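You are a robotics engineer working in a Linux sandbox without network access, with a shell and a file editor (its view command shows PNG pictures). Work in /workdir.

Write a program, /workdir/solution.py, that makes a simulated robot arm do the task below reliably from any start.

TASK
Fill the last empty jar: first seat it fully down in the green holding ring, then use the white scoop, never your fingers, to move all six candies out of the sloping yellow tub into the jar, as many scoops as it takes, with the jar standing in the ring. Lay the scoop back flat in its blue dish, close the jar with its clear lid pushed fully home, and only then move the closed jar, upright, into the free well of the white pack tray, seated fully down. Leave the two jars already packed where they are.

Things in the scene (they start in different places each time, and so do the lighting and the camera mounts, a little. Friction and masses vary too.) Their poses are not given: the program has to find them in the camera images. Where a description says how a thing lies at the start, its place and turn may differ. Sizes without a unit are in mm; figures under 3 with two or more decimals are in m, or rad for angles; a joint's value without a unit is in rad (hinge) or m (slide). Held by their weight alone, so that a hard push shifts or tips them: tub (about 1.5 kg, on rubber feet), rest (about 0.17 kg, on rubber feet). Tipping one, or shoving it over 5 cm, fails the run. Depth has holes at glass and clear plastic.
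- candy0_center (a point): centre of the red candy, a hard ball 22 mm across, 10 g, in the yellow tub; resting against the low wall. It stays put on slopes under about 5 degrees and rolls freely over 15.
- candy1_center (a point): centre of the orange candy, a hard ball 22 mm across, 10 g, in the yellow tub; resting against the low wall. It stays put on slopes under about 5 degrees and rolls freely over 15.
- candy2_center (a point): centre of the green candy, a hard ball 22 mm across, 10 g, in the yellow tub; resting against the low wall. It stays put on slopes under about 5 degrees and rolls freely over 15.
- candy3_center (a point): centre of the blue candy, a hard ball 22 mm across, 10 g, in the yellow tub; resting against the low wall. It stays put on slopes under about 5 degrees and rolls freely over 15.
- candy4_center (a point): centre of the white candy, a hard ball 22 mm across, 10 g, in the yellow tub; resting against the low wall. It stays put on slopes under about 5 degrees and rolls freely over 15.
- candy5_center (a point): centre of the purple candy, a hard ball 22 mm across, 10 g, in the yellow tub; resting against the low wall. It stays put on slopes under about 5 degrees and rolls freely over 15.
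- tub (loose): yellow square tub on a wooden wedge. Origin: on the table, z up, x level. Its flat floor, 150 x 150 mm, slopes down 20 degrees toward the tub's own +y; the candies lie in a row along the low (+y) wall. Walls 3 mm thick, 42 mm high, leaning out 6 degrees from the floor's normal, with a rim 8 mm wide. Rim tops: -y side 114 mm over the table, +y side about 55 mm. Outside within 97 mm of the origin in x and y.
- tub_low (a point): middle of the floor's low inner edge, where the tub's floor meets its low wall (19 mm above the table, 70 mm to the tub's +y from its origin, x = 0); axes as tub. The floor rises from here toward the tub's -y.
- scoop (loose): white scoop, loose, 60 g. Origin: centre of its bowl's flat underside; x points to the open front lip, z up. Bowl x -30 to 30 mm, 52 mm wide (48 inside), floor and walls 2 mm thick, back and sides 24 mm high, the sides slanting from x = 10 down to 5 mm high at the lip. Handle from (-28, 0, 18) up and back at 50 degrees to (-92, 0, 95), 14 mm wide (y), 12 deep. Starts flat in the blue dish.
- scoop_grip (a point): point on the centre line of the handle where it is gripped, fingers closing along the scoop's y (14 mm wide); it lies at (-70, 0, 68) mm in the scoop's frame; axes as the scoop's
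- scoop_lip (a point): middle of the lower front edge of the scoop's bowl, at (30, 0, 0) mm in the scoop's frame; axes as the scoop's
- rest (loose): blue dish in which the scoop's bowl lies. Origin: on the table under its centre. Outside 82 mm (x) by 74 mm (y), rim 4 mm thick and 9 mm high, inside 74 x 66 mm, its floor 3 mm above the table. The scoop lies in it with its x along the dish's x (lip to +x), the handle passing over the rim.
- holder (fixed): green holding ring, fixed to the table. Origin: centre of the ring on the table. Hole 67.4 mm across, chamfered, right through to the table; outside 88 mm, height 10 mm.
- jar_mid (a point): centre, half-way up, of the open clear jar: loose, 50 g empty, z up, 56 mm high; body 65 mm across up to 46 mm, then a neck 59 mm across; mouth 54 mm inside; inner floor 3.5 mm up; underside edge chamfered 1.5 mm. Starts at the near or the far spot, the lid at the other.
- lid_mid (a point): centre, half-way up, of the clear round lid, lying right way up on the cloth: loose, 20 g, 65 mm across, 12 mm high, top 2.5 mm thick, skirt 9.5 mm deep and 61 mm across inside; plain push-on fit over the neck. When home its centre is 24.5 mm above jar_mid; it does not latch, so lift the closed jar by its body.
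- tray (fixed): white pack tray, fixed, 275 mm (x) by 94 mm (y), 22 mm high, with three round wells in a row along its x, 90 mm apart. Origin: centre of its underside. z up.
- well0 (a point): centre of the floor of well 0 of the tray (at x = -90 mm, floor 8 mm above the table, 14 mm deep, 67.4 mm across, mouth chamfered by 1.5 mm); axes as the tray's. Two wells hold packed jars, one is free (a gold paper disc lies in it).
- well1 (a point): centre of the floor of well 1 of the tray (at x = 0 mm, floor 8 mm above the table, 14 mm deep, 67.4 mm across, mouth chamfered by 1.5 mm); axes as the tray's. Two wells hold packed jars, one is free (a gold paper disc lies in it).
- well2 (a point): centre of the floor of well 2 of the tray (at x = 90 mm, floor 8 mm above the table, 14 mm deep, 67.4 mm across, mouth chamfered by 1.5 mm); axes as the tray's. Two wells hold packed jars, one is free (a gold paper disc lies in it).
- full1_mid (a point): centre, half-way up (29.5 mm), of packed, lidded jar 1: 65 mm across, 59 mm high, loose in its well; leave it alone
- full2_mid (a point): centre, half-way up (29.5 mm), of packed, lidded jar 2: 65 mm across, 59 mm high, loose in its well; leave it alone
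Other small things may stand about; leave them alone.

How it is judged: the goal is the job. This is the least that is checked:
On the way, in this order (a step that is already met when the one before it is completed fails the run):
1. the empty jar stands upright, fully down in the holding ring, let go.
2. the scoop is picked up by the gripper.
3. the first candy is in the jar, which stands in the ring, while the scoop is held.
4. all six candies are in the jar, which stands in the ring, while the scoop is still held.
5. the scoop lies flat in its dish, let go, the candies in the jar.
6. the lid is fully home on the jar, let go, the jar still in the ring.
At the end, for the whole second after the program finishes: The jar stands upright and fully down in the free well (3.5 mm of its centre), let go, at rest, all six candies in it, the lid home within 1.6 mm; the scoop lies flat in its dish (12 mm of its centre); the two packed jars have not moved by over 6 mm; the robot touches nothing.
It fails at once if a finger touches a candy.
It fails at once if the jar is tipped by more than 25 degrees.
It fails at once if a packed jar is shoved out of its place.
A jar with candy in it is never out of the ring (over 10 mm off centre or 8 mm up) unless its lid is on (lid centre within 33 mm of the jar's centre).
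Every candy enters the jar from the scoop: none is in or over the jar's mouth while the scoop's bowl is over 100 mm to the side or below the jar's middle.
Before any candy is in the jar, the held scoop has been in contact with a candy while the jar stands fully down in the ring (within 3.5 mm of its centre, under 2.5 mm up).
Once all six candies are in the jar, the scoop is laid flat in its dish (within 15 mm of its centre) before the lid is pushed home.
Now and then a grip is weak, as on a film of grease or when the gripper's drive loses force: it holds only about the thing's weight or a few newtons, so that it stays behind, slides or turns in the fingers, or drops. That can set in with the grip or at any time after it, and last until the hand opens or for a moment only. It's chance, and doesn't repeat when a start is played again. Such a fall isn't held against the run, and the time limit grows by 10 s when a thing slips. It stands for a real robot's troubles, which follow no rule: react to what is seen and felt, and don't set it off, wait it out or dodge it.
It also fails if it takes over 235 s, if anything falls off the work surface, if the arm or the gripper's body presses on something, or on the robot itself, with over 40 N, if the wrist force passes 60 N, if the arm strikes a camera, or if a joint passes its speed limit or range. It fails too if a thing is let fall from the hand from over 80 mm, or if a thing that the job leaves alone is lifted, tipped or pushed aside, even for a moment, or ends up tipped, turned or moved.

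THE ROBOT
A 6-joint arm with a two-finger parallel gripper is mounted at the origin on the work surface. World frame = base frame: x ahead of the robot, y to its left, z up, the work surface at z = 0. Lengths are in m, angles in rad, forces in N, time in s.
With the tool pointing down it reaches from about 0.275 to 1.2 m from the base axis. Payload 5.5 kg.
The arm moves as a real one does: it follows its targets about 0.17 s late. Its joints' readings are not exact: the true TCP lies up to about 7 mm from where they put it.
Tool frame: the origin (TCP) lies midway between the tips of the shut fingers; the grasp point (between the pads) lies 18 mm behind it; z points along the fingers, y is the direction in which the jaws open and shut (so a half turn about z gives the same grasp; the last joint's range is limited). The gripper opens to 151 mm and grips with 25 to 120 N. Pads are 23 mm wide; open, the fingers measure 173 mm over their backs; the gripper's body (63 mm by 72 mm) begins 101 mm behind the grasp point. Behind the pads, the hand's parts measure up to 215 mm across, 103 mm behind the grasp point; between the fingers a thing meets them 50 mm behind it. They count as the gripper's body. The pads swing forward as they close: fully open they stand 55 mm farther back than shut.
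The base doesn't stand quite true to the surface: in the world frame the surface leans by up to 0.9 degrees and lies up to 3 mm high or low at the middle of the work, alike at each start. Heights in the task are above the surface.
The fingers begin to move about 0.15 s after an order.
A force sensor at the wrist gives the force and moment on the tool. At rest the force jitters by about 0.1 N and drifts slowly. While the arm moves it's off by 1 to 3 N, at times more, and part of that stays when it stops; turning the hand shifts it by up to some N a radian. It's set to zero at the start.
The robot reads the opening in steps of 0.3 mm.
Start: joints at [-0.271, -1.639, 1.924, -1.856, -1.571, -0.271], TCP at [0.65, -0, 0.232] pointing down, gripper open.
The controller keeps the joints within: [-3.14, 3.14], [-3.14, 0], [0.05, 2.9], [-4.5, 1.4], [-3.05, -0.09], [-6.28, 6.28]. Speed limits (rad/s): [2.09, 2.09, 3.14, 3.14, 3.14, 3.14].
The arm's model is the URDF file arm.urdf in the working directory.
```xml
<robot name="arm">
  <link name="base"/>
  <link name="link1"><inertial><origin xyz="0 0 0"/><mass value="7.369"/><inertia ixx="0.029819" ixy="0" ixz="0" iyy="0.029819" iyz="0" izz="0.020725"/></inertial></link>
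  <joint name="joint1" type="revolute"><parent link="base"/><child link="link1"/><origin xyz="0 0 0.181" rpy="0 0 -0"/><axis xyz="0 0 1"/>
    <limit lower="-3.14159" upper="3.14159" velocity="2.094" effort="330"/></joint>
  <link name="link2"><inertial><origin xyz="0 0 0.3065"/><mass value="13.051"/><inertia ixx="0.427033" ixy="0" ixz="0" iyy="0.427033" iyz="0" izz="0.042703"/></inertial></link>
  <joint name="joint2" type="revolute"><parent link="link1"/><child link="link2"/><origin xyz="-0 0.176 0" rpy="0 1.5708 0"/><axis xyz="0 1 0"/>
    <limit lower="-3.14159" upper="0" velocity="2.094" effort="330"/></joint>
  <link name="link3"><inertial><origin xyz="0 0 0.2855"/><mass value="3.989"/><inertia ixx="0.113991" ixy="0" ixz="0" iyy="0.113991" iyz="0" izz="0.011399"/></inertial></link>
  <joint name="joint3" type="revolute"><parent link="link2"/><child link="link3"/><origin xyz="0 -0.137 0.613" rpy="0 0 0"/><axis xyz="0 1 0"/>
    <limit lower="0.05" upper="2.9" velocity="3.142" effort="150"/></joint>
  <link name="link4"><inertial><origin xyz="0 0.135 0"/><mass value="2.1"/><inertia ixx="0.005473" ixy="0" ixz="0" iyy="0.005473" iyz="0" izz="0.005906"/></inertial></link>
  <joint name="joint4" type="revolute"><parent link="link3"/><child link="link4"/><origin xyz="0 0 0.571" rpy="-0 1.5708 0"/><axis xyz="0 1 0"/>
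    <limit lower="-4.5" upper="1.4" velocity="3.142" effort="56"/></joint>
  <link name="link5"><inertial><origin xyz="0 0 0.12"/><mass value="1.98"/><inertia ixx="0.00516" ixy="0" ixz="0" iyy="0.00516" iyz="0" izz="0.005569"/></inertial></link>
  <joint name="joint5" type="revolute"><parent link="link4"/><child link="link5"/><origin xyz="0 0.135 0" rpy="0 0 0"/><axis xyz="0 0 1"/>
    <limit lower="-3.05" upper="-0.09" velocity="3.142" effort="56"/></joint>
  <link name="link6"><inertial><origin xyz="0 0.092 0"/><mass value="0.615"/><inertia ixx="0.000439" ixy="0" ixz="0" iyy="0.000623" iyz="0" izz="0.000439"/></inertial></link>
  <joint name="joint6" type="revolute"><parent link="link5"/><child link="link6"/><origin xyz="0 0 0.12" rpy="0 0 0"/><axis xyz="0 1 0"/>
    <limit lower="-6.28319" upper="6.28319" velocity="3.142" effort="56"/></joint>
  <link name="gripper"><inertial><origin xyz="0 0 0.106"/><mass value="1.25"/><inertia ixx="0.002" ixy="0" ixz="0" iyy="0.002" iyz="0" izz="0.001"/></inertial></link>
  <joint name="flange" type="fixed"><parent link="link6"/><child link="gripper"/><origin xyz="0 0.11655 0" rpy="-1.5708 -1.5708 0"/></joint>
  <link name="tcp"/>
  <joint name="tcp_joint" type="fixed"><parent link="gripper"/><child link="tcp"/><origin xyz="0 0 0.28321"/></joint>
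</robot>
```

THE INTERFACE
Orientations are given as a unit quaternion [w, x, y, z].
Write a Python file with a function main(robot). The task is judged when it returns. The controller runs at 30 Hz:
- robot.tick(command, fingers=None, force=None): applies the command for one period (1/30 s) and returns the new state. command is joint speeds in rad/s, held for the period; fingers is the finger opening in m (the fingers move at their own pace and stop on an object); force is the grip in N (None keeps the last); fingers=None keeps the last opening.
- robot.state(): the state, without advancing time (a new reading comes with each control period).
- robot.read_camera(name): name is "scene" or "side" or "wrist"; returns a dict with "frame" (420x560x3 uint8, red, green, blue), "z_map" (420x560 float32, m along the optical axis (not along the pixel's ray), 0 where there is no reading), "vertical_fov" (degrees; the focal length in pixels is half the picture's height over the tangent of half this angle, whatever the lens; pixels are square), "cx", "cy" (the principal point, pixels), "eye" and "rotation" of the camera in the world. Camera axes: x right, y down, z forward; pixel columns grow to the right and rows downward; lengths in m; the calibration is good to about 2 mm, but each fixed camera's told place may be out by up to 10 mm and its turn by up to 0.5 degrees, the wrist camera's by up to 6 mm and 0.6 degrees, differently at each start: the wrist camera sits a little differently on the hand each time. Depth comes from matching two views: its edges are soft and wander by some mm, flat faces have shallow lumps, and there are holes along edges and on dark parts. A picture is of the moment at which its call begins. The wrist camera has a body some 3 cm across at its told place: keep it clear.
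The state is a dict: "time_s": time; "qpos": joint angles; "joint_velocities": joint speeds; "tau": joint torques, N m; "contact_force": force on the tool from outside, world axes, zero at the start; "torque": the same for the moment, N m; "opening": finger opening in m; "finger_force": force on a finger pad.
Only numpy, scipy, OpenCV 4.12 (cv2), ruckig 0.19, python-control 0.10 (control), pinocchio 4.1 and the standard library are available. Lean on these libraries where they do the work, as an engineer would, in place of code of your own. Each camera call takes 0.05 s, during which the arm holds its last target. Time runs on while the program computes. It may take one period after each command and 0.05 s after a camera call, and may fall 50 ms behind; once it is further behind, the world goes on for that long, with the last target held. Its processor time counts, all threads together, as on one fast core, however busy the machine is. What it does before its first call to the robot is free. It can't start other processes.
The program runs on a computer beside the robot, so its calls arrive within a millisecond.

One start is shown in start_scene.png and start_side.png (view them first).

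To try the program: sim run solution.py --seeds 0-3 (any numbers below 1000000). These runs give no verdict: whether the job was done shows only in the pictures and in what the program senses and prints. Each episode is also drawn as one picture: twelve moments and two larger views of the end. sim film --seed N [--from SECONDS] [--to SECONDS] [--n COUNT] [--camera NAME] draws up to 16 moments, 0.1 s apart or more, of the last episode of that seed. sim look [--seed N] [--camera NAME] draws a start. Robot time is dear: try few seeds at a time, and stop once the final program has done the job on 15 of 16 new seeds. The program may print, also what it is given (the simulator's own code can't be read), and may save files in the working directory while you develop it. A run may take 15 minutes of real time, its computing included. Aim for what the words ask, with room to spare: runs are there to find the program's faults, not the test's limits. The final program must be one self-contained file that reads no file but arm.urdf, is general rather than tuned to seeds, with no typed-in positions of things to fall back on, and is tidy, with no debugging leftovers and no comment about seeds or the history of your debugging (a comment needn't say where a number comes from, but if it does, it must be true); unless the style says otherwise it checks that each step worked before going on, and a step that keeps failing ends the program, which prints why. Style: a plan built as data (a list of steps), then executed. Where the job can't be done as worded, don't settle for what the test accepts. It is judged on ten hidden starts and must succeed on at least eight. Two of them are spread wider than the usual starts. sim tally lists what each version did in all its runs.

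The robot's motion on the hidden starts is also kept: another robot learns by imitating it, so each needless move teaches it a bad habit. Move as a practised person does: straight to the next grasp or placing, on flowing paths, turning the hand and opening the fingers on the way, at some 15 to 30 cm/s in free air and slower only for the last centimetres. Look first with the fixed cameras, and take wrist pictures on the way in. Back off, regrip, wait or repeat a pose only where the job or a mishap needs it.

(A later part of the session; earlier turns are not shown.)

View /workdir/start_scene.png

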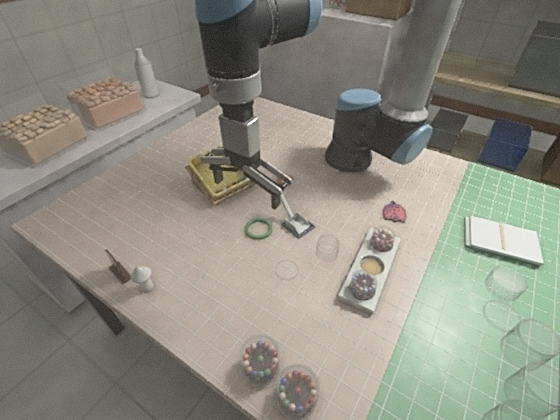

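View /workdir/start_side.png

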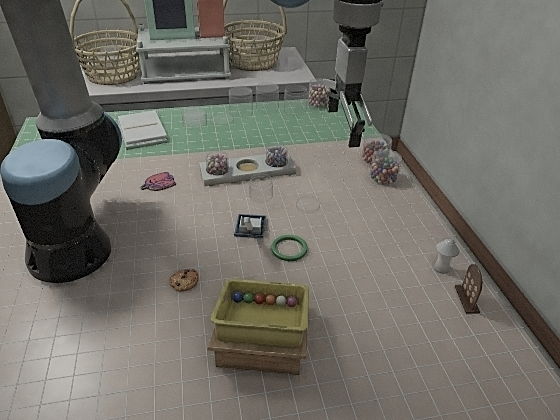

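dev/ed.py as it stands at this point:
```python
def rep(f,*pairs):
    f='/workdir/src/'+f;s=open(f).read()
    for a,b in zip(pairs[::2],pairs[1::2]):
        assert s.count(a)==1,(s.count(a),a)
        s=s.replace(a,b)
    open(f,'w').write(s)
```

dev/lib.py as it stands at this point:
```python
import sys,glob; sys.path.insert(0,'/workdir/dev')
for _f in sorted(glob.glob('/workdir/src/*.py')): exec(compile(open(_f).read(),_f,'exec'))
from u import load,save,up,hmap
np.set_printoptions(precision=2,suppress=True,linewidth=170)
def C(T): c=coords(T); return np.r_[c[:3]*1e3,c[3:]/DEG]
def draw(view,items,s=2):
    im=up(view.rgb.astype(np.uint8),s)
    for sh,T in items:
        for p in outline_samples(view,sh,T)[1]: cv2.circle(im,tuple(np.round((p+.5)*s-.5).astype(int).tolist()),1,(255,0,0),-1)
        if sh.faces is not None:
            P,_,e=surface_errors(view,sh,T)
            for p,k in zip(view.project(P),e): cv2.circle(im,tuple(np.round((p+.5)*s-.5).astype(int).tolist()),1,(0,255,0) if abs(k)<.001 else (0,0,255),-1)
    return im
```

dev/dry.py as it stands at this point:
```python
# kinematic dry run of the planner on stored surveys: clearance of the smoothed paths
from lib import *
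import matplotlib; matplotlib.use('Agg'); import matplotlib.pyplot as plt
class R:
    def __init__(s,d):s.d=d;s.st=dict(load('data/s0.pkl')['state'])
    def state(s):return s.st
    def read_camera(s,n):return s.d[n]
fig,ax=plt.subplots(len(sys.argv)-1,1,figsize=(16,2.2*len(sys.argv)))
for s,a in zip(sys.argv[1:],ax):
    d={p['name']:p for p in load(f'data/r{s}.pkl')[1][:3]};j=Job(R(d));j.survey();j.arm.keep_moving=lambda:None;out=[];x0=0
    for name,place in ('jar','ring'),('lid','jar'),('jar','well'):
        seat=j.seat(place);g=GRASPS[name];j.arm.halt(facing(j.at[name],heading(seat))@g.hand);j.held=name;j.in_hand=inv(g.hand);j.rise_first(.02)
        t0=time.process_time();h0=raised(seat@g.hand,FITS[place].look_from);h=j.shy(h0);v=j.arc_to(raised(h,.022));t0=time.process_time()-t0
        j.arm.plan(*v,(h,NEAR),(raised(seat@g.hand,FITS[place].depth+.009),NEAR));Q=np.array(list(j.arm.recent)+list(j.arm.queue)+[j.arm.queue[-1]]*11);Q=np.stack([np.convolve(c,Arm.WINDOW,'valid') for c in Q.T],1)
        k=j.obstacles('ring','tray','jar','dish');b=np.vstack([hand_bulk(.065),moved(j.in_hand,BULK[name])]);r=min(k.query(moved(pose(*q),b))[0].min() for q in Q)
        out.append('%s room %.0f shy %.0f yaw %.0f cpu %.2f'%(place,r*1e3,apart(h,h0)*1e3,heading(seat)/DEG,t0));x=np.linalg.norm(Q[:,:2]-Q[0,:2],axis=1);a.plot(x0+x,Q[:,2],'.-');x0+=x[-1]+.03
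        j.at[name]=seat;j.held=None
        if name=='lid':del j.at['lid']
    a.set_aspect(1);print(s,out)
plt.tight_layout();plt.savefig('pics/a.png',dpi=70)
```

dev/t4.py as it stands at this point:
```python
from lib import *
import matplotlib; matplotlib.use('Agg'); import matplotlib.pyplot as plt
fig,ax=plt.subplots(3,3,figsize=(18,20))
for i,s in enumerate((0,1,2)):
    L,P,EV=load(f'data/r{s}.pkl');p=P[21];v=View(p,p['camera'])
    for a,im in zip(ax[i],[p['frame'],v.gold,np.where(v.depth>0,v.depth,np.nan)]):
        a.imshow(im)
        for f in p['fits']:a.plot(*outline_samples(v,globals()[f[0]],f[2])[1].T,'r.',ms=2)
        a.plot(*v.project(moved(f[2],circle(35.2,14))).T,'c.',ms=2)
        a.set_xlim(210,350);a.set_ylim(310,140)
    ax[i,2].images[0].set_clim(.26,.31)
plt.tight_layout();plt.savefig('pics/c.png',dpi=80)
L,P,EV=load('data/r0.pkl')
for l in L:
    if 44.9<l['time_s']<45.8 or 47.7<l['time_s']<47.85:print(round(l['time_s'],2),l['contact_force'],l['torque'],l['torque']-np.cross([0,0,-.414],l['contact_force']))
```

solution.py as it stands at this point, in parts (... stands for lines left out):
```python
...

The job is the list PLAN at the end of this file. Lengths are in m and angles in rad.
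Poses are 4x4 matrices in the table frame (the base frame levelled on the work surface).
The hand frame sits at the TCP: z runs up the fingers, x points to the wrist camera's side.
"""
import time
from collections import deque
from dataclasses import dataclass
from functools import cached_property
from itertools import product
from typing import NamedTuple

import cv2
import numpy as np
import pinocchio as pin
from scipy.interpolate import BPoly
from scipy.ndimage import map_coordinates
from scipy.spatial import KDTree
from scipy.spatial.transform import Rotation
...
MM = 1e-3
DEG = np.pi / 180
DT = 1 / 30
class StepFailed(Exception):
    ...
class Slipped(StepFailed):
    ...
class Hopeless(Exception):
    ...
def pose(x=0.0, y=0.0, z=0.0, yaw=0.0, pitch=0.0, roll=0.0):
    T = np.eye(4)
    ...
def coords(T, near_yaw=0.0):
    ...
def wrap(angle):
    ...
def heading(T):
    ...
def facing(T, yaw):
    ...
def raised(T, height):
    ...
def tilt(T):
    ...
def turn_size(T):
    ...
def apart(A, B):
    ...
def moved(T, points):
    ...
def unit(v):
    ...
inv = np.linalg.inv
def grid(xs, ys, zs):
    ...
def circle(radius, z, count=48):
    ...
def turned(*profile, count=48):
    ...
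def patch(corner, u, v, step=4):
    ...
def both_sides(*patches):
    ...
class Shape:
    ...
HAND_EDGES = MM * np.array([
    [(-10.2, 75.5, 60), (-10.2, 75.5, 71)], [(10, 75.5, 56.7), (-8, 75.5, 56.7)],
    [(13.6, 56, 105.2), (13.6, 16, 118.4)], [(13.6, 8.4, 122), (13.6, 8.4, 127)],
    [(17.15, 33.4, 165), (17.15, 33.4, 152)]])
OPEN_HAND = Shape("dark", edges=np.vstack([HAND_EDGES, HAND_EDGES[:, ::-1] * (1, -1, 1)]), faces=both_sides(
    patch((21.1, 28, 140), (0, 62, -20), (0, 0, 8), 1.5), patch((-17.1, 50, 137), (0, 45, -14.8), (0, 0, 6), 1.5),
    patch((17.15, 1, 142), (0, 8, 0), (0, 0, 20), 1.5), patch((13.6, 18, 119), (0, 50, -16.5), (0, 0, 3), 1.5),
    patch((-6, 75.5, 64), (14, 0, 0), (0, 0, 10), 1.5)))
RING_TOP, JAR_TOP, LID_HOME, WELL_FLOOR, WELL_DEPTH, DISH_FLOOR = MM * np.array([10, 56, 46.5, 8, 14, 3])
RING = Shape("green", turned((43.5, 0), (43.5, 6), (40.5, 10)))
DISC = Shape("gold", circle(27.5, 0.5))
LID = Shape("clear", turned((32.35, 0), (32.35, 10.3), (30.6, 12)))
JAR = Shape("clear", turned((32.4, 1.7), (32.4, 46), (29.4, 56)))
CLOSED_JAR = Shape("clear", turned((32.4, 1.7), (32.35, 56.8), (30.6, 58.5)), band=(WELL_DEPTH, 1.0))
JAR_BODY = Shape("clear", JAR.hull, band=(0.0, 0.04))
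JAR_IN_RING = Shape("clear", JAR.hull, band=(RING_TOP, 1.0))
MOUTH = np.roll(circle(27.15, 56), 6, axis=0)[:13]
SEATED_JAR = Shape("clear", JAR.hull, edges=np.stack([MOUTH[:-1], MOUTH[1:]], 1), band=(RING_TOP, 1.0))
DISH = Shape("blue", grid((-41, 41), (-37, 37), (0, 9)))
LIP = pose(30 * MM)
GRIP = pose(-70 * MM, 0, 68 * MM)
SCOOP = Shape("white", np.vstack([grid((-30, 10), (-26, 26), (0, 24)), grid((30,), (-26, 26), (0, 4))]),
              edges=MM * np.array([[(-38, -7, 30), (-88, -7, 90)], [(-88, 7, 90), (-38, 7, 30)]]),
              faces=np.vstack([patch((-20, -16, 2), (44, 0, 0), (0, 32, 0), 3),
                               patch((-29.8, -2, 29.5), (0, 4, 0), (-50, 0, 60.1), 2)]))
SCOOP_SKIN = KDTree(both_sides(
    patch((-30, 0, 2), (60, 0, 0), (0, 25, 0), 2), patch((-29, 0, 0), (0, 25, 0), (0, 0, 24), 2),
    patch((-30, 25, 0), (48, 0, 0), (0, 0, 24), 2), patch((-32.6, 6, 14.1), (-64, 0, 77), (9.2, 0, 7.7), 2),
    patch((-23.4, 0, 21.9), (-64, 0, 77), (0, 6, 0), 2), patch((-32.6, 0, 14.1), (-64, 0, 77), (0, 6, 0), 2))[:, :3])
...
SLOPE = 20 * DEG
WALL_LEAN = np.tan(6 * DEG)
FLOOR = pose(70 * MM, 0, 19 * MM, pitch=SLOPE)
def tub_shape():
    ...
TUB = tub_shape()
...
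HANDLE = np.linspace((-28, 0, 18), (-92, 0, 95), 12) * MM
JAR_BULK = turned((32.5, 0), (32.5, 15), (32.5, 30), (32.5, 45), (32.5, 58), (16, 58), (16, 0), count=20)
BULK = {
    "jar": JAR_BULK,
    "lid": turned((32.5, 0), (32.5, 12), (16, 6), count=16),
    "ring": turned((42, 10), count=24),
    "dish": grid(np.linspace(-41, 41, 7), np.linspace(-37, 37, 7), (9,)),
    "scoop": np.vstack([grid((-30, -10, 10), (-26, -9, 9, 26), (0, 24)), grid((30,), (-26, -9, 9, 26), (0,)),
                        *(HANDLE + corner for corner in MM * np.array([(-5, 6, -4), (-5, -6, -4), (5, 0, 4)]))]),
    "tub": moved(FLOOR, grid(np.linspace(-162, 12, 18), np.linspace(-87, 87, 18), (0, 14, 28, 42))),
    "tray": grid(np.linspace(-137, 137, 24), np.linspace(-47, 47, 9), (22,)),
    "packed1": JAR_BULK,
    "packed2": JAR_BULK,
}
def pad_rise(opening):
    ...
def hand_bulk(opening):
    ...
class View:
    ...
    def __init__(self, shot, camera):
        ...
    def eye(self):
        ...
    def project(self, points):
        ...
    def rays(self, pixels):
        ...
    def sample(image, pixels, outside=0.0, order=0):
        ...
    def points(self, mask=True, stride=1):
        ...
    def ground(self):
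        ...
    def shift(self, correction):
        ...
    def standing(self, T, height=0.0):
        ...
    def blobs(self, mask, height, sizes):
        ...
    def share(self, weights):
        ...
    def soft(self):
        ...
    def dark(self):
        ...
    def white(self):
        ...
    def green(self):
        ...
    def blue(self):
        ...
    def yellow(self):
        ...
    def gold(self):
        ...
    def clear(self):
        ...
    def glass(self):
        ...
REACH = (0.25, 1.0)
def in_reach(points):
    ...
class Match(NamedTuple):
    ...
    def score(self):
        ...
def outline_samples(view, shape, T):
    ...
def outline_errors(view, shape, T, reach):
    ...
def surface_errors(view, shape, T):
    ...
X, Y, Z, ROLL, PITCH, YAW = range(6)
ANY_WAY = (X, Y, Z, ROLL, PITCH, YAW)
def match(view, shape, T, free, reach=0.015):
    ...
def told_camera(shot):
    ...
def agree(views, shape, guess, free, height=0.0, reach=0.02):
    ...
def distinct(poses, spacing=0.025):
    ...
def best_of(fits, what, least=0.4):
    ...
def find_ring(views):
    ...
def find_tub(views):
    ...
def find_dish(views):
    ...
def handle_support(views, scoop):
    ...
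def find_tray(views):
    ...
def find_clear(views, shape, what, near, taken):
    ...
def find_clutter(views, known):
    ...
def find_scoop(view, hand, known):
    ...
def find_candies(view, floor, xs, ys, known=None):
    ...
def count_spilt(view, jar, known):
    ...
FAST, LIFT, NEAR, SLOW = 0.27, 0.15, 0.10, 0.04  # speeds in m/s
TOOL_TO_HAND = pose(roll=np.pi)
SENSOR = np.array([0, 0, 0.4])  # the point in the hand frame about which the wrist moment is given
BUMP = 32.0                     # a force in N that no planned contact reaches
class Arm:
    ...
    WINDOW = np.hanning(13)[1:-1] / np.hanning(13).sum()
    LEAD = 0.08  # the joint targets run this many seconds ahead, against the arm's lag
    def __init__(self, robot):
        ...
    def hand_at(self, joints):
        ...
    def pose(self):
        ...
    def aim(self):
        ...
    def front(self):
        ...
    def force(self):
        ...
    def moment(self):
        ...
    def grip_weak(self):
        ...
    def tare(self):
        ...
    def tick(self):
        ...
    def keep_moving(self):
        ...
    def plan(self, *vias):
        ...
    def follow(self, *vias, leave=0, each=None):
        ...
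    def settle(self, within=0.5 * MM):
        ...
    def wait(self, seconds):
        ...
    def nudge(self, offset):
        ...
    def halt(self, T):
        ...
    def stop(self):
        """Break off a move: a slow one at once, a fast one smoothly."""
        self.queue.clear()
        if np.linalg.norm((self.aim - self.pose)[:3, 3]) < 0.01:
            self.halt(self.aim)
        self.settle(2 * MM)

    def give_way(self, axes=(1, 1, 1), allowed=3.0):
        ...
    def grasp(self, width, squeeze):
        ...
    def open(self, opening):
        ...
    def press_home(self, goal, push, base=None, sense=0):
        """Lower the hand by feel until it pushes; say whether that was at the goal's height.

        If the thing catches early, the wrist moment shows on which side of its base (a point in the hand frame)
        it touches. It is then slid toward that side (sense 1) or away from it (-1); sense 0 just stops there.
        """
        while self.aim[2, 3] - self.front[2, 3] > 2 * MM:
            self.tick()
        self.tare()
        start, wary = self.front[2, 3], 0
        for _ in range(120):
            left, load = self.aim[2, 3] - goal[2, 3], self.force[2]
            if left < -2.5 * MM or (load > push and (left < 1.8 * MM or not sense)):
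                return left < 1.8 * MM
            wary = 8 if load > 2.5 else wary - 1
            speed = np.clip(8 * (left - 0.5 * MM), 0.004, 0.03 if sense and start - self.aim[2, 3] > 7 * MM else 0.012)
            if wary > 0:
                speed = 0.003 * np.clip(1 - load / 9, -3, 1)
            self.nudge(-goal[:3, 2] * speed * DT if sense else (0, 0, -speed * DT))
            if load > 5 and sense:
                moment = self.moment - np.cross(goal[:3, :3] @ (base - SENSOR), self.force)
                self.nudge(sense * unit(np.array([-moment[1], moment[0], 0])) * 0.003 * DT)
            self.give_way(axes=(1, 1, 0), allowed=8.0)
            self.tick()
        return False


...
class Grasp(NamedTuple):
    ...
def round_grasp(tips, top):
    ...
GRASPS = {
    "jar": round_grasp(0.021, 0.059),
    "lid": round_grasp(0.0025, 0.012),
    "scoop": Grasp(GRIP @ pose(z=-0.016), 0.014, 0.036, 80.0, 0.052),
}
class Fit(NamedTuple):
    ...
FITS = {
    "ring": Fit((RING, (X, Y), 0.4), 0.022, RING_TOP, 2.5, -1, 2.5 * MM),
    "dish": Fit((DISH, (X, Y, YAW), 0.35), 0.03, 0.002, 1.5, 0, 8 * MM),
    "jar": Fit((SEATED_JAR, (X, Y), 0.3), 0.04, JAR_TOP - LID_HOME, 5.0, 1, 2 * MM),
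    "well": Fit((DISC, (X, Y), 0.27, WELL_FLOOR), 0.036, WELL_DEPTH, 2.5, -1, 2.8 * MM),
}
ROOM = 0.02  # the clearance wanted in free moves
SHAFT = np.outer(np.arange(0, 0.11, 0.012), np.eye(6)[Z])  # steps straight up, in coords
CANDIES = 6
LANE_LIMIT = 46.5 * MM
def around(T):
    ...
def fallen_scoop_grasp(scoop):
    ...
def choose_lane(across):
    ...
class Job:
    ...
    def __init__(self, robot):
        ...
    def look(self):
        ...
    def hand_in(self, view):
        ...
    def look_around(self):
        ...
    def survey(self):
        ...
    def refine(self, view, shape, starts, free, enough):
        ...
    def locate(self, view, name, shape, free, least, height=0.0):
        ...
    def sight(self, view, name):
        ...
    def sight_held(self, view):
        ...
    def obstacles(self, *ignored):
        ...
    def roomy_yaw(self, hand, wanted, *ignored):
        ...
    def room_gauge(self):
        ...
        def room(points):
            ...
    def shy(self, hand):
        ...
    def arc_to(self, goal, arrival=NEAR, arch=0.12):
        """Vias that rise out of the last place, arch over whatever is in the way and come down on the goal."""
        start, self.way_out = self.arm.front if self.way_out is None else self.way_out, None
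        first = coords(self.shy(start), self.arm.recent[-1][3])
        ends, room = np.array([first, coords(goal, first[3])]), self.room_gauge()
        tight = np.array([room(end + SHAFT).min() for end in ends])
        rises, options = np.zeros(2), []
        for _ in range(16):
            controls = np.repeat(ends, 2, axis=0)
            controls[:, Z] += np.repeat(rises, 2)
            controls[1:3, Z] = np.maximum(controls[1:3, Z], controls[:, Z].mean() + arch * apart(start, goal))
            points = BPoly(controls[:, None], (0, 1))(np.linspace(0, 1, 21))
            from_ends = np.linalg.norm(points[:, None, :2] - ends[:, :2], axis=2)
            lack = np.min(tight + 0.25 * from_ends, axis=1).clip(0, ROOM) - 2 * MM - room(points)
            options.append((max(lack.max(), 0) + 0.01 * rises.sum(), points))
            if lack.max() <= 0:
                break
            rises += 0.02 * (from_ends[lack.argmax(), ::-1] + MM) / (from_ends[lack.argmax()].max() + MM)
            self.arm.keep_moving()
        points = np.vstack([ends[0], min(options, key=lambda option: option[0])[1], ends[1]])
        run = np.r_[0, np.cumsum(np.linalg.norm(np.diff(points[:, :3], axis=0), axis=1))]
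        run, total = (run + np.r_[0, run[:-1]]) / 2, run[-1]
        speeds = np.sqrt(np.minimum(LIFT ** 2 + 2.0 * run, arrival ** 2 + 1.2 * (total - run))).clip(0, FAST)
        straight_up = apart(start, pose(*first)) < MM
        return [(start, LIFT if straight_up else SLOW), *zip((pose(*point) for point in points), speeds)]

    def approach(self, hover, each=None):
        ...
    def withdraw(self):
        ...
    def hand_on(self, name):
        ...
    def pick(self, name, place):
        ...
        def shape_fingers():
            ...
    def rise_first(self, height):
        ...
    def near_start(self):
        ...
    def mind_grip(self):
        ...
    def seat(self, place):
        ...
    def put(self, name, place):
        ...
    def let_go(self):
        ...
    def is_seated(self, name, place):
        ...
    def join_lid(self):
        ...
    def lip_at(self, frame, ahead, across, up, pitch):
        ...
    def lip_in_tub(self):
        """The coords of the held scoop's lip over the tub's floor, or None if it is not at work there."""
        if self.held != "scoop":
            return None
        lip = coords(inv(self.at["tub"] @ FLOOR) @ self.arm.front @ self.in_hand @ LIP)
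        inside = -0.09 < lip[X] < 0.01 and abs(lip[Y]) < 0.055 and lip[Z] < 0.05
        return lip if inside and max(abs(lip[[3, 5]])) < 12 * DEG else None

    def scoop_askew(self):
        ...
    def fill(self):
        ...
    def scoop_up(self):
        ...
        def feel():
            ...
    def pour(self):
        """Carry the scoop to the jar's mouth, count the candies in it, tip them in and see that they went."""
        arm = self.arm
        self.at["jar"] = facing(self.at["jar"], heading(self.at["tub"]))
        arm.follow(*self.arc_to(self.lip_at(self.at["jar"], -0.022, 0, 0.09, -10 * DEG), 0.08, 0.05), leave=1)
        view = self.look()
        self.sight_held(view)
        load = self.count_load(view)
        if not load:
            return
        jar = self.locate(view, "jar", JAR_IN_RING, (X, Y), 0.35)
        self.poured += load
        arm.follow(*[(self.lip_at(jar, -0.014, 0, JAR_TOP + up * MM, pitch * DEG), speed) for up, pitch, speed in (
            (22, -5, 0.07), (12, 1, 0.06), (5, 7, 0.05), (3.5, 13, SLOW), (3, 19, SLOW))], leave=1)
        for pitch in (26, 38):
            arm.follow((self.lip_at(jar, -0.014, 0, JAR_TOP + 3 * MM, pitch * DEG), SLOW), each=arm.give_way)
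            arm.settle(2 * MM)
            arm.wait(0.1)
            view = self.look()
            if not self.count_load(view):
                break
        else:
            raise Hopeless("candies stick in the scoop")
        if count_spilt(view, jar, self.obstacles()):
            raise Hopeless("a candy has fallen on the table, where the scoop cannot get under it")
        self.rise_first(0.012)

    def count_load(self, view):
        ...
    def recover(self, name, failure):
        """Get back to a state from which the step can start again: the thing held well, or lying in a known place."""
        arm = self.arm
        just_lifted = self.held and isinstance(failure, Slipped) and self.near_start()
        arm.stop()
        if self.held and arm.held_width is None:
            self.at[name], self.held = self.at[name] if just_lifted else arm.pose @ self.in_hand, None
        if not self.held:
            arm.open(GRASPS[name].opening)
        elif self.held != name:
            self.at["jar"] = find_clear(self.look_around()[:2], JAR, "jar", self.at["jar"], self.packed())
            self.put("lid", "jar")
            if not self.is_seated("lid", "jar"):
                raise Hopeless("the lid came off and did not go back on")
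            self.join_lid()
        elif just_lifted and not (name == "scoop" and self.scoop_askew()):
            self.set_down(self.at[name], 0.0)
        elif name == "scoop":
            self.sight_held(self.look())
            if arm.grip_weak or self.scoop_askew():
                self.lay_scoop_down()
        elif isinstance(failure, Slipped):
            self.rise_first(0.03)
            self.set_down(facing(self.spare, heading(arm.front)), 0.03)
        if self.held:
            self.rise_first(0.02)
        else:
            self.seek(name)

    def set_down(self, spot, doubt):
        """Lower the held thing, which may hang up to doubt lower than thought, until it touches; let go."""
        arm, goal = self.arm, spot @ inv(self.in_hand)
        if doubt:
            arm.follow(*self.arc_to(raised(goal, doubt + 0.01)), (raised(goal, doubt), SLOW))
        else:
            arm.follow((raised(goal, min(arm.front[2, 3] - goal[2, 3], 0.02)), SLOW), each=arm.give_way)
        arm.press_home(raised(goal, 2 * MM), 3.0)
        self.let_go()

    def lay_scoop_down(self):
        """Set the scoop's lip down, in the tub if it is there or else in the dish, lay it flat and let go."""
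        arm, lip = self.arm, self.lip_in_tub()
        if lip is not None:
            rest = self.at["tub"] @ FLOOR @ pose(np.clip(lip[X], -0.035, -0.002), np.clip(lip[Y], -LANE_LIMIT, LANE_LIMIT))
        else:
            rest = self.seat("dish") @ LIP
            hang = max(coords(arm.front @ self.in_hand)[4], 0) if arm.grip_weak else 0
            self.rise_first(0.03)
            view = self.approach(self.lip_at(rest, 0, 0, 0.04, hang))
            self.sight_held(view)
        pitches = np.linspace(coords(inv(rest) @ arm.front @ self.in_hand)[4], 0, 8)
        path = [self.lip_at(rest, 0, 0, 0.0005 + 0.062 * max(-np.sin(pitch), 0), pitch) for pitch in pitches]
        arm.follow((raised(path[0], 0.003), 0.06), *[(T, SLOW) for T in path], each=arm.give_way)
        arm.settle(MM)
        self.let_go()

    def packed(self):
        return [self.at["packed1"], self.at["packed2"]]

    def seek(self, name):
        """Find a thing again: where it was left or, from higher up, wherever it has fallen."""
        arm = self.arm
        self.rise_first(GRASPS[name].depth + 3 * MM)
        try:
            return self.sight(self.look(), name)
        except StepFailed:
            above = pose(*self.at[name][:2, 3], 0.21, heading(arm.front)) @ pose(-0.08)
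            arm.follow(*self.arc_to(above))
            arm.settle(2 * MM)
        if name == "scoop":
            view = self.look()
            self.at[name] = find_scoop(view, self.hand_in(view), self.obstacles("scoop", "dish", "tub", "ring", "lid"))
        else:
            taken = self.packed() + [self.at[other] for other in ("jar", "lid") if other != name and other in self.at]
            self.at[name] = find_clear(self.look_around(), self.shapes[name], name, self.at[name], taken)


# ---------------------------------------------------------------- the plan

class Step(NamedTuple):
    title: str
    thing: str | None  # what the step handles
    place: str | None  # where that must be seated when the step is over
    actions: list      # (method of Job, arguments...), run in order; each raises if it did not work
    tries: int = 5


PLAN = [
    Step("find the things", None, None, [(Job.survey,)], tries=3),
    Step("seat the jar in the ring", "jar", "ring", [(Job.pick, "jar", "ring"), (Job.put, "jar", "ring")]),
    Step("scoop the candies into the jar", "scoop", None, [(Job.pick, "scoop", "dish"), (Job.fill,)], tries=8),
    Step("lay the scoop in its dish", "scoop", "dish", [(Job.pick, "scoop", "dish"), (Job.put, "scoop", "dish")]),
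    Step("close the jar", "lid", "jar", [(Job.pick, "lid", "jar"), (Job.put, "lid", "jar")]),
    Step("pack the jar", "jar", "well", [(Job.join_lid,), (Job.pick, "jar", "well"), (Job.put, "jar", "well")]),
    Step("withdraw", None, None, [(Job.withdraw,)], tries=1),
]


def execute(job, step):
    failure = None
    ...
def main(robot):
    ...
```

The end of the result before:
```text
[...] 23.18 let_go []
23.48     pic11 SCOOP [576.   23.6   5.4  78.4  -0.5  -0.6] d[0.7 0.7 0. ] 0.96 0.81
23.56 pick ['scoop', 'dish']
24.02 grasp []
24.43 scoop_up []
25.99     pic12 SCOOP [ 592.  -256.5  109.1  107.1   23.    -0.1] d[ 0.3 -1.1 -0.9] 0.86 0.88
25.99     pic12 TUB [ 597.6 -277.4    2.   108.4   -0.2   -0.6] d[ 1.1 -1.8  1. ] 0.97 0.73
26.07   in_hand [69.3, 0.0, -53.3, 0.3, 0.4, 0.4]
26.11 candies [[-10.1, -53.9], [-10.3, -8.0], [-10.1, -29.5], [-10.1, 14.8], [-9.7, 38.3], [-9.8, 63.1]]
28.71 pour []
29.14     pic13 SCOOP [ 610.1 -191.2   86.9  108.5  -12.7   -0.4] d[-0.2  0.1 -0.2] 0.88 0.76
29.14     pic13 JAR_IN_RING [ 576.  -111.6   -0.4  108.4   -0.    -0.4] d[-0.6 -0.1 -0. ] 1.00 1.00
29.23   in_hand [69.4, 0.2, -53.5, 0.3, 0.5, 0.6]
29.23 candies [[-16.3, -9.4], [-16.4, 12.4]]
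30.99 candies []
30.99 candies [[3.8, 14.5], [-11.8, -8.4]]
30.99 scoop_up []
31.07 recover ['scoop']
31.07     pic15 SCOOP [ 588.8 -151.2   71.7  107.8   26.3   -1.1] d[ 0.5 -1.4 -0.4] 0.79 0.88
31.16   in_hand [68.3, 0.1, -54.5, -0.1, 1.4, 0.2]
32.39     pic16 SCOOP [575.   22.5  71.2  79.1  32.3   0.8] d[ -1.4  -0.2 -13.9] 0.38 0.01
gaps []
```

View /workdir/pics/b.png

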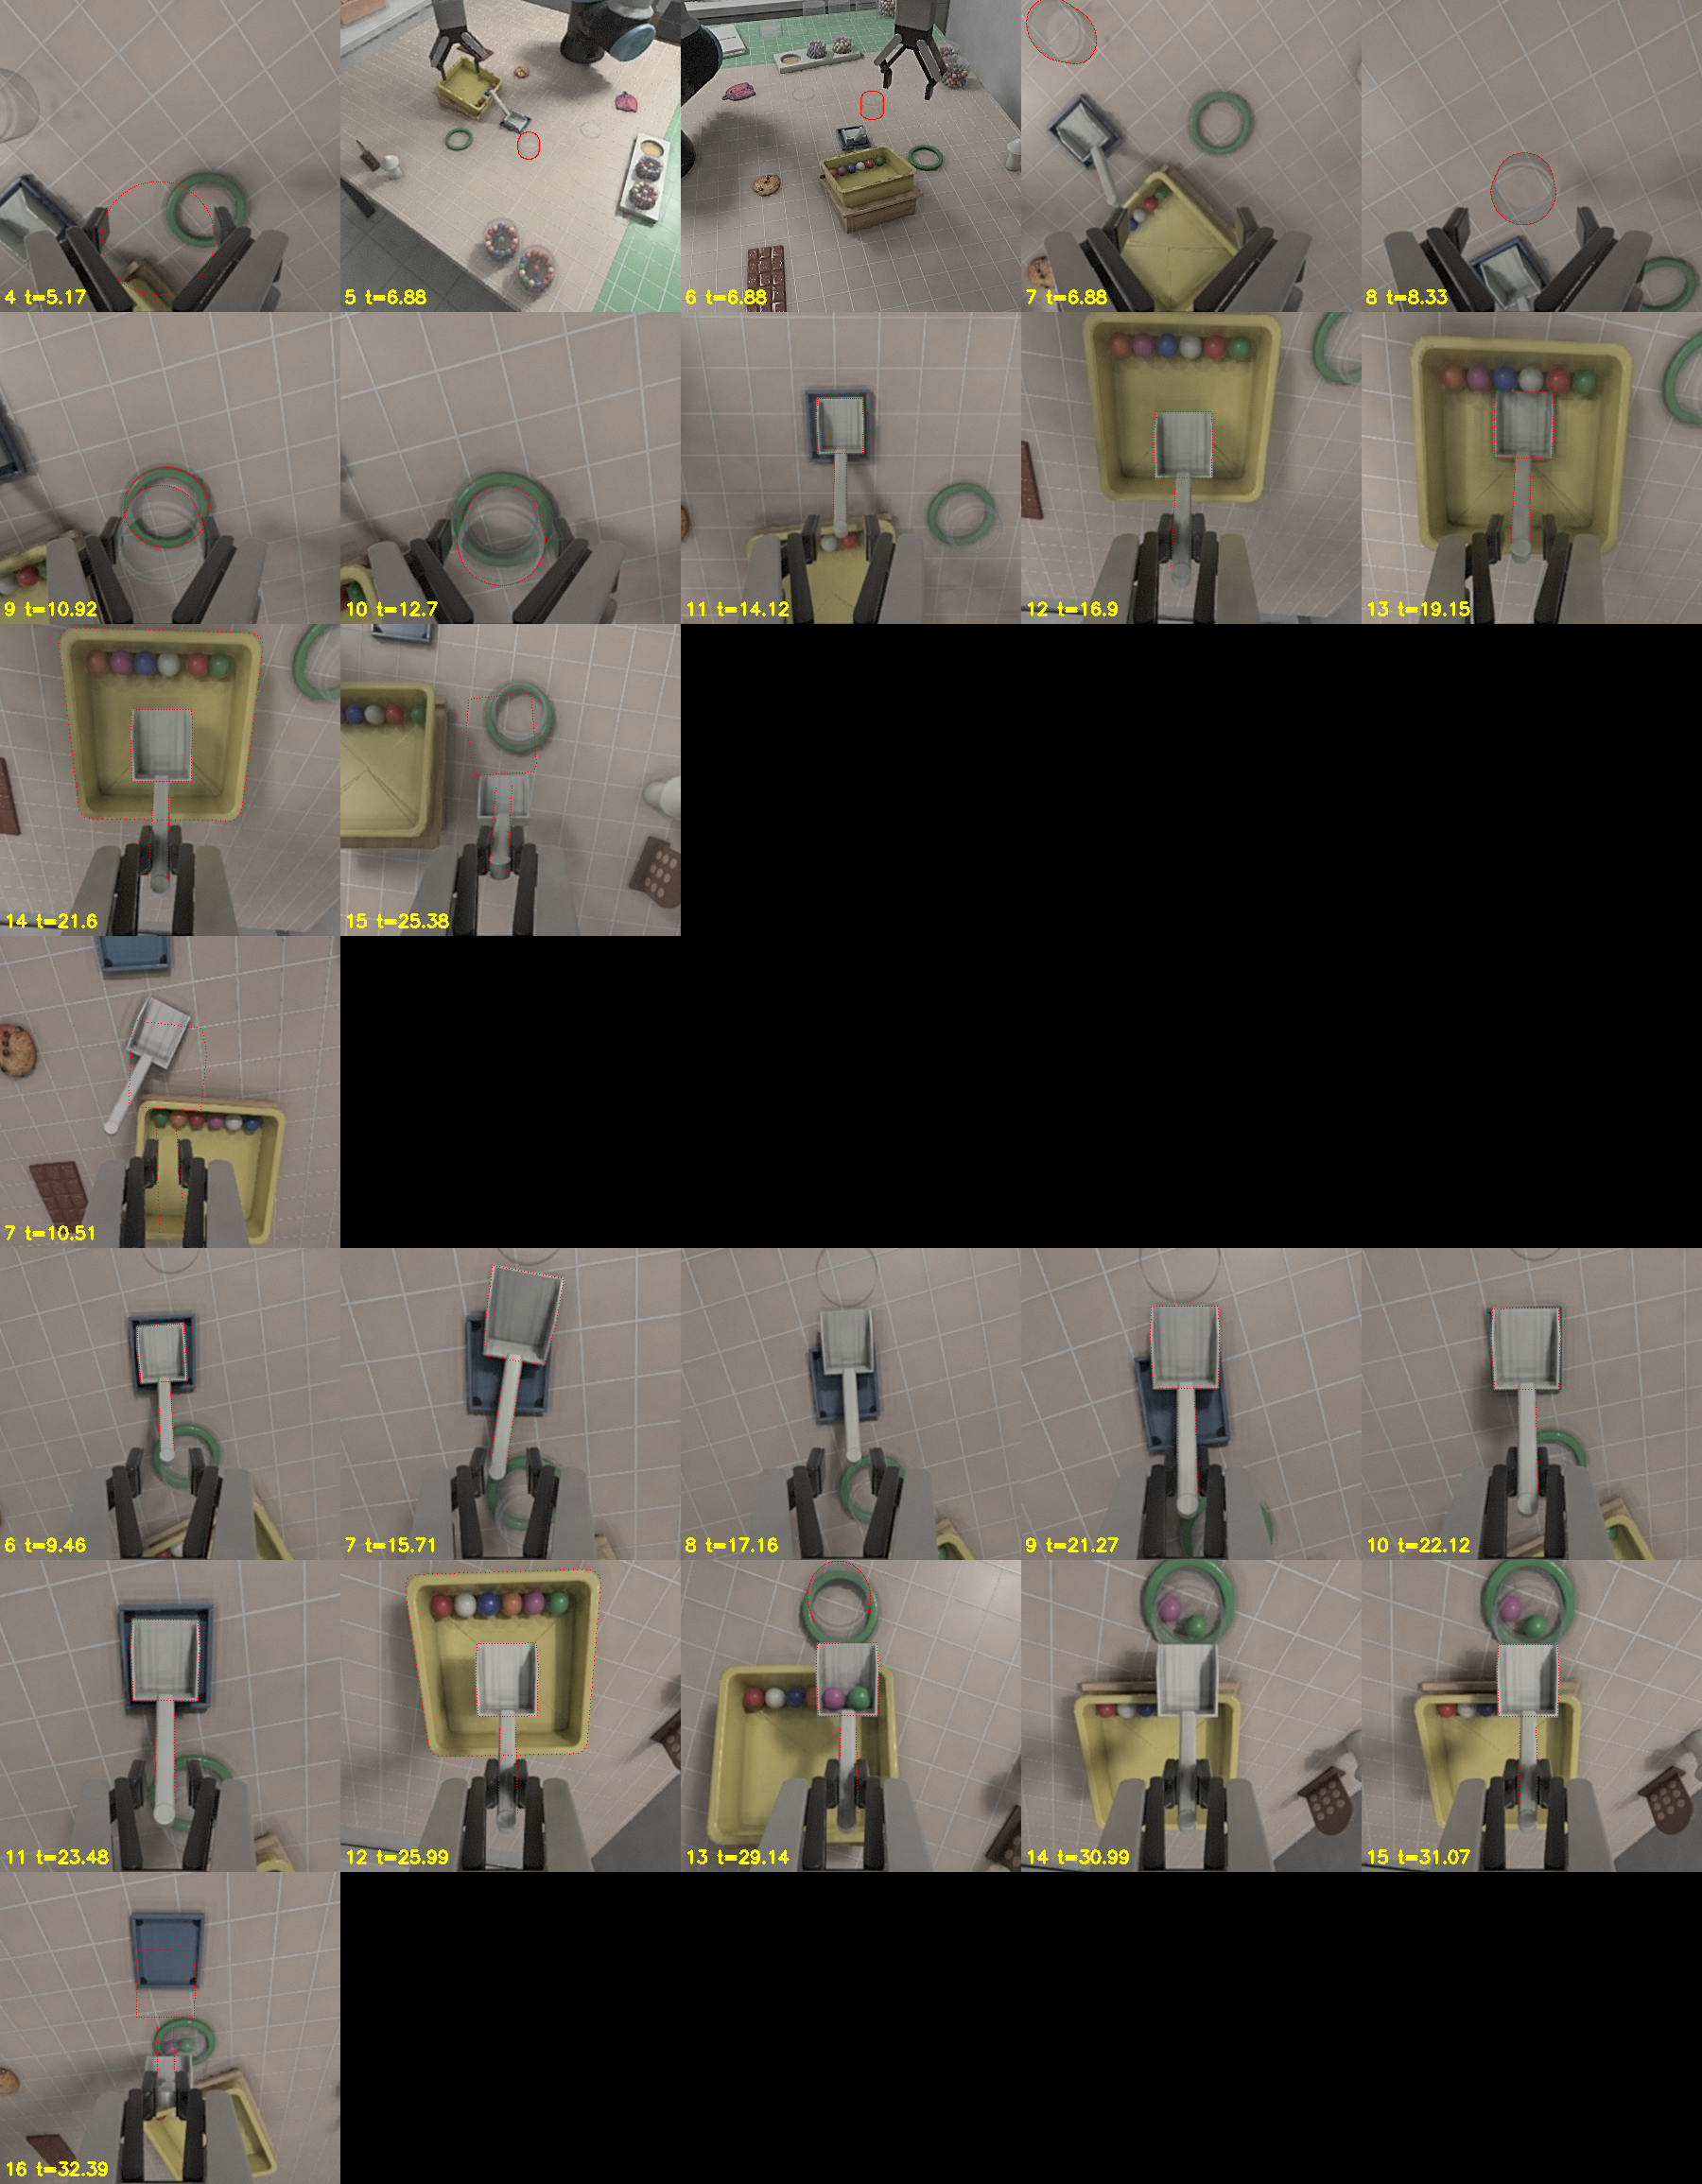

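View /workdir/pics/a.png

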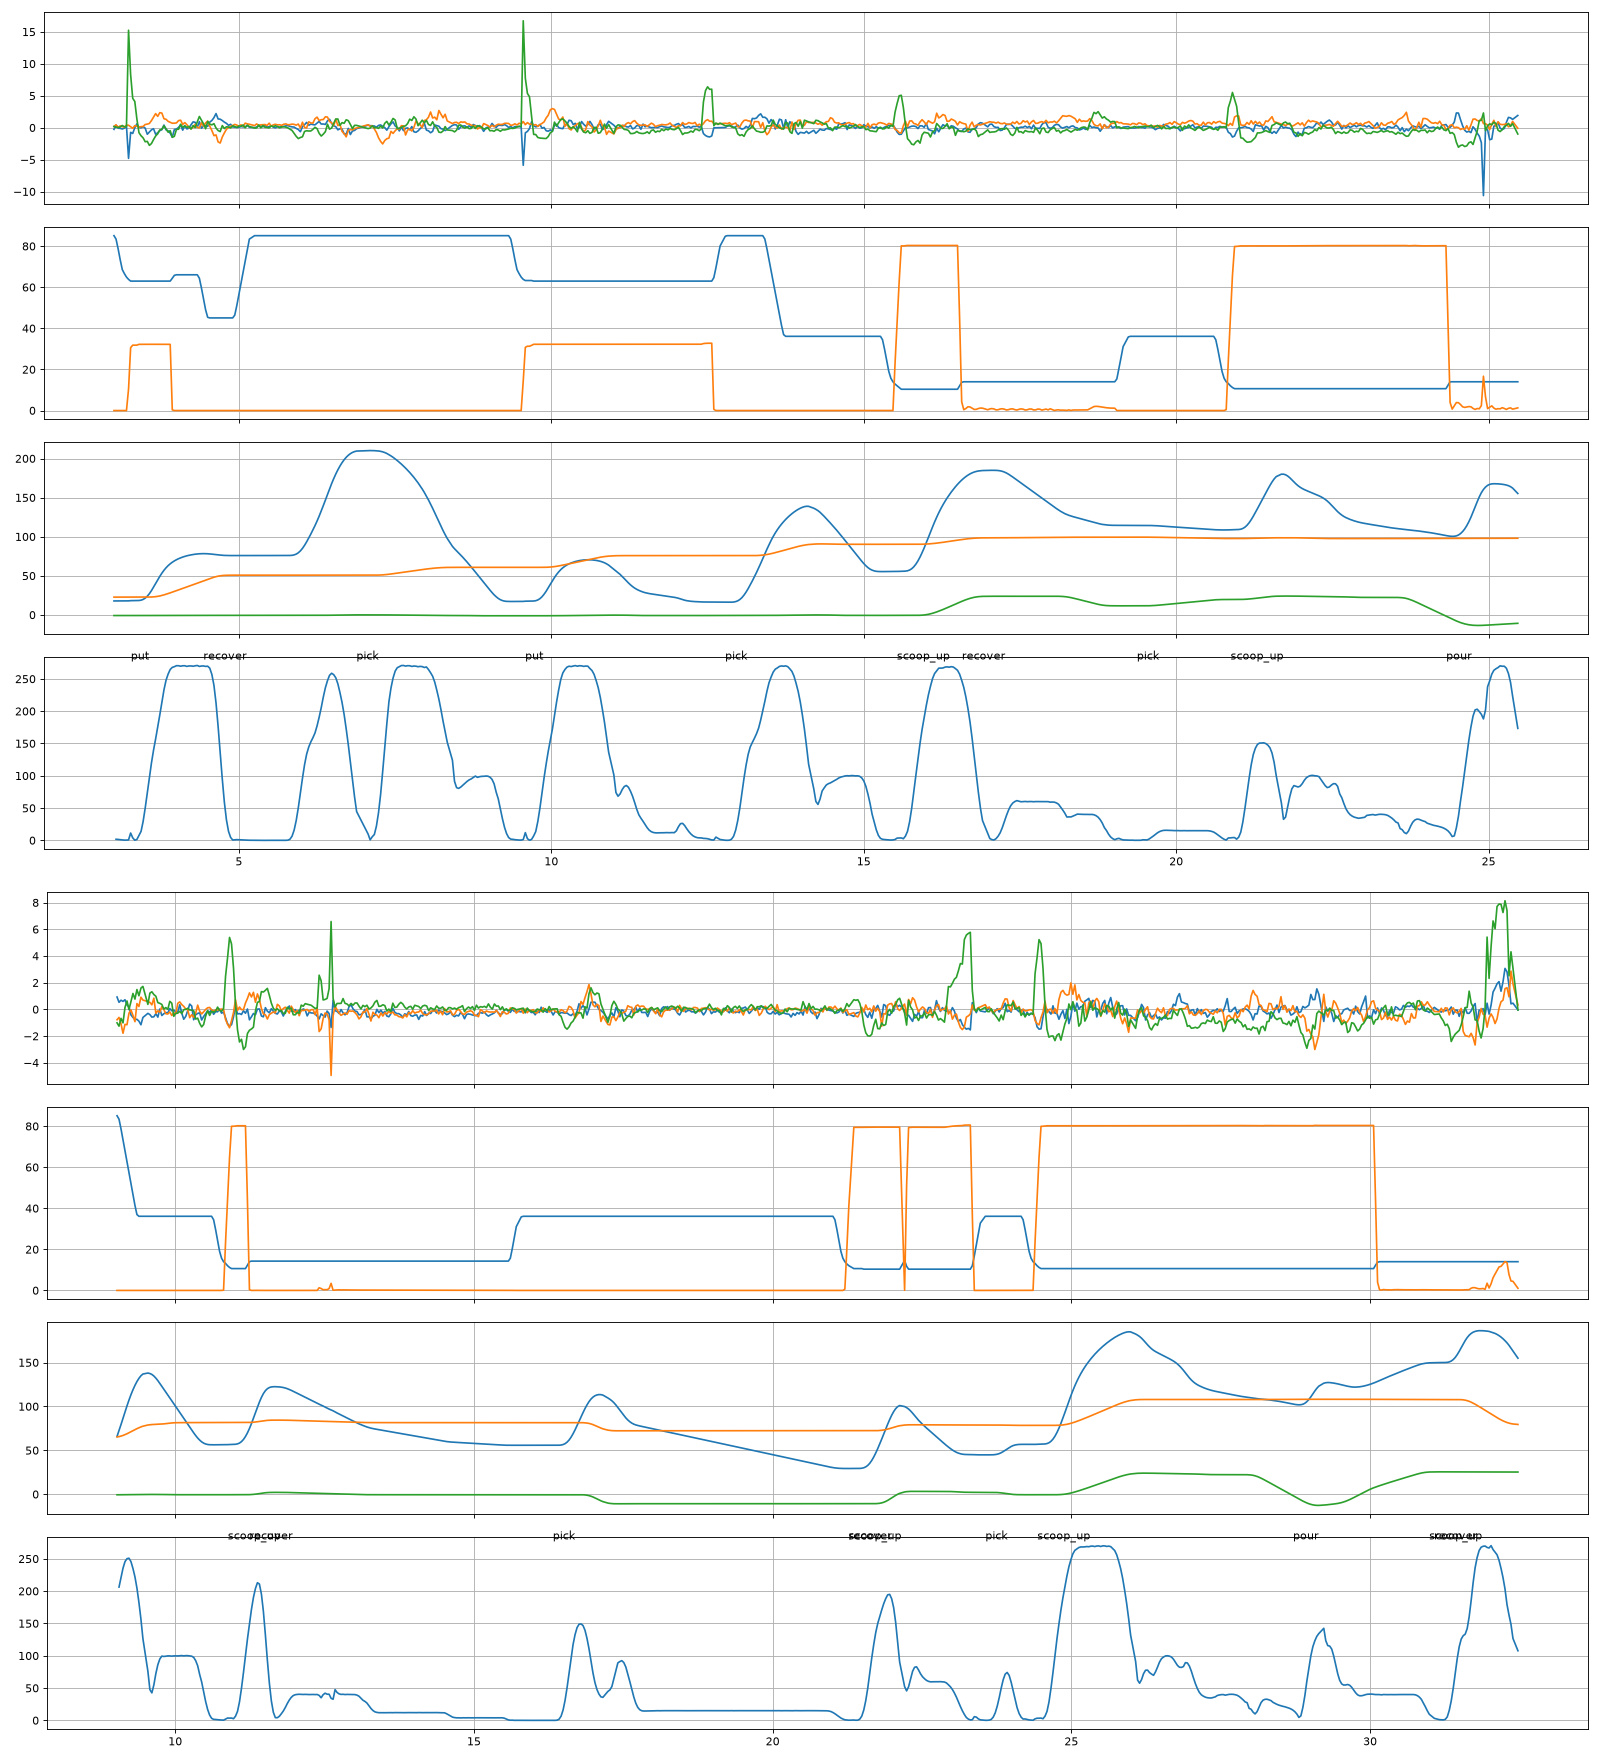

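```bash
cd /workdir/dev; python3 - <<'E'
from ed import rep
rep('e_arm.py','''        """Break off a move: a slow one at once, a fast one smoothly."""
        self.queue.clear()
        if np.linalg.norm((self.aim - self.pose)[:3, 3]) < 0.01:
            self.halt(self.aim)
        self.settle(2 * MM)
''','''        """Break off a move, braking within a few ticks."""
        step = self.WINDOW[1:] @ np.diff(self.recent, axis=0)
        self.halt(self.aim)
        for share in (0.75, 0.5, 0.25):
            self.recent.extend([point + share * step for point in self.recent])
            self.tick()
        self.settle(2 * MM)
''',"            if left < -2.5 * MM or (load","            if left < (-0.3 if self.grip_weak else -2.5) * MM or (load")
s=open('/workdir/src/f_job.py').read()
a=s.index('    def lay_scoop_down(')
s=s[:a]+'''    def lay_scoop_down(self):
        """Set the scoop's lip down, in the tub if it is there or else in the dish, lay it flat and let go."""
        arm, lip = self.arm, self.lip_in_tub()
        rest = self.seat("dish") @ LIP
        if lip is not None:
            rest = self.at["tub"] @ FLOOR @ pose(*np.clip(lip[:2], (-0.035, -LANE_LIMIT), (-0.002, LANE_LIMIT)))
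        elif arm.grip_weak:
            dangling = rest @ pose(-0.05, 0, 0.19, pitch=15 * DEG)
            self.rise_first(max(dangling[2, 3] - arm.front[2, 3], 0))
            arm.follow(*self.arc_to(dangling))
            for height in (0.03, 0.008):
                arm.settle(3 * MM)
                self.sight_held(self.look())
                arm.follow((self.lying(rest, self.scoop_pitch(rest), height), NEAR))
        else:
            self.rise_first(0.03)
            self.sight_held(self.approach(self.lying(rest, 0, 0.03)))
        path = [self.lying(rest, pitch) for pitch in np.linspace(self.scoop_pitch(rest), 0, 8)]
        arm.follow((raised(path[0], 0.003), 0.06), *[(T, SLOW) for T in path], each=arm.give_way)
        arm.settle(MM)
        self.let_go()

    def scoop_pitch(self, frame):
        x, _, z = (inv(frame) @ self.arm.front @ self.in_hand)[:3, 0]
        return np.arctan2(-z, x)

    def lying(self, frame, pitch, height=0.5 * MM):
        """The hand pose that has the scoop's lip over a frame's origin and its lowest edge at a height."""
        return self.lip_at(frame, 0, 0, height + 0.062 * max(-np.sin(pitch), 0), pitch)

    def packed(self):
        return [self.at["packed1"], self.at["packed2"]]

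    def seek(self, name):
        """Find a thing again: where it was left, or wherever it has fallen, if need be from higher up."""
        self.rise_first(GRASPS[name].depth + 3 * MM)
        with suppress(StepFailed):
            return self.sight(self.look(), name)
        if name != "scoop":
            with suppress(StepFailed):
                return self.search(name)
        self.arm.follow(*self.arc_to(pose(*self.at[name][:2, 3], 0.21, heading(self.arm.front)) @ pose(-0.08)))
        self.arm.settle(2 * MM)
        self.search(name)

    def search(self, name):
        if name == "scoop":
            view = self.look()
            self.at[name] = find_scoop(view, self.hand_in(view), self.obstacles("scoop", "dish", "tub", "ring", "lid"))
        else:
            others = [self.at[other] for other in {"jar", "lid"} & set(self.at) - {name, self.held}]
            self.at[name] = find_clear(self.look_around(), self.shapes[name], name, self.at[name],
                                       self.packed() + others)


'''
open('/workdir/src/f_job.py','w').write(s)
rep('f_job.py','''            self.sight_held(self.look())
            if arm.grip_weak or self.scoop_askew():''','''            with suppress(Slipped):
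                self.sight_held(self.look())
            if arm.held_width is None:
                raise Slipped("it slipped out of the fingers")
            if arm.grip_weak or self.scoop_askew():''',
'''            self.at["jar"] = find_clear(self.look_around()[:2], JAR, "jar", self.at["jar"], self.packed())
''','''            self.search("jar")
''',"arm.press_home(raised(goal, 2 * MM), 3.0)","arm.press_home(goal, 3.0)","goal[2, 3], 0.02)), SLOW)","goal[2, 3], 0.004 if arm.grip_weak else 0.02)), SLOW)",
"@ FLOOR) @ self.arm.front @ self.in_hand @ LIP)","@ FLOOR) @ self.arm.aim @ self.in_hand @ LIP)",
'''        arm.follow(*self.arc_to(self.lip_at(self.at["jar"], -0.022, 0, 0.09, -10 * DEG), 0.08, 0.05), leave=1)
''','''        arm.follow(*self.arc_to(self.lip_at(self.at["jar"], -0.022, 0, 0.09, -10 * DEG), 0.08, 0.05), leave=1,
                   each=lambda: self.lip_in_tub() is None or self.mind_grip())
''',"lip[Z] < 0.05","lip[Z] < 0.065",
'''        straight_up = apart(start, pose(*first)) < MM
        return [(start, LIFT if straight_up else SLOW), *zip(''','''        leaving = SLOW if apart(start, pose(*first)) > MM else NEAR if self.held else LIFT
        return [(start, leaving), *zip(''')
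rep('a_head.py',"from dataclasses","from contextlib import suppress\nfrom dataclasses")
E
cd ..; cat src/*.py > solution.py; python3 -m pyflakes solution.py; cat > dev/t8.py <<'E'
from lib import *
class R:
    def __init__(s,d):s.d=d;s.st=dict(load('data/s0.pkl')['state'])
    def state(s):return s.st
    def read_camera(s,n):return s.d[n]
for s,i in (1,15),(3,16),(2,7):
    L,P,EV=load(f'data/r{s}.pkl');j=Job(R({p['name']:p for p in P[:3]}));j.survey();j.arm.keep_moving=lambda:None;j.held='scoop';j.in_hand=inv(GRASPS['scoop'].hand)
    v=View(P[i],P[i]['camera'])
    try:j.sight_held(v);print(C(j.in_hand),match(v,SCOOP,j.hand_in(v)@j.in_hand,(X,),.002)[1:])
    except StepFailed as e:print(e)
j.at['jar']=j.at['ring'];print(C(find_scoop(v,j.hand_in(v),j.obstacles("scoop", "dish", "tub", "ring", "lid"))))
E
python3 dev/t8.py 2>&1
```

```text
[  8.13   0.   -83.93   0.    40.47   0.  ] (np.float64(0.75625), np.float64(0.898876404494382))
[-34.21   0.   -97.22   0.    63.14   0.  ] (np.float64(0.475), np.float64(0.4270833333333333))
the scoop is not to be made out in the fingers
[ 451.81 -147.53    2.8    56.81   -1.65   -8.3 ]
```

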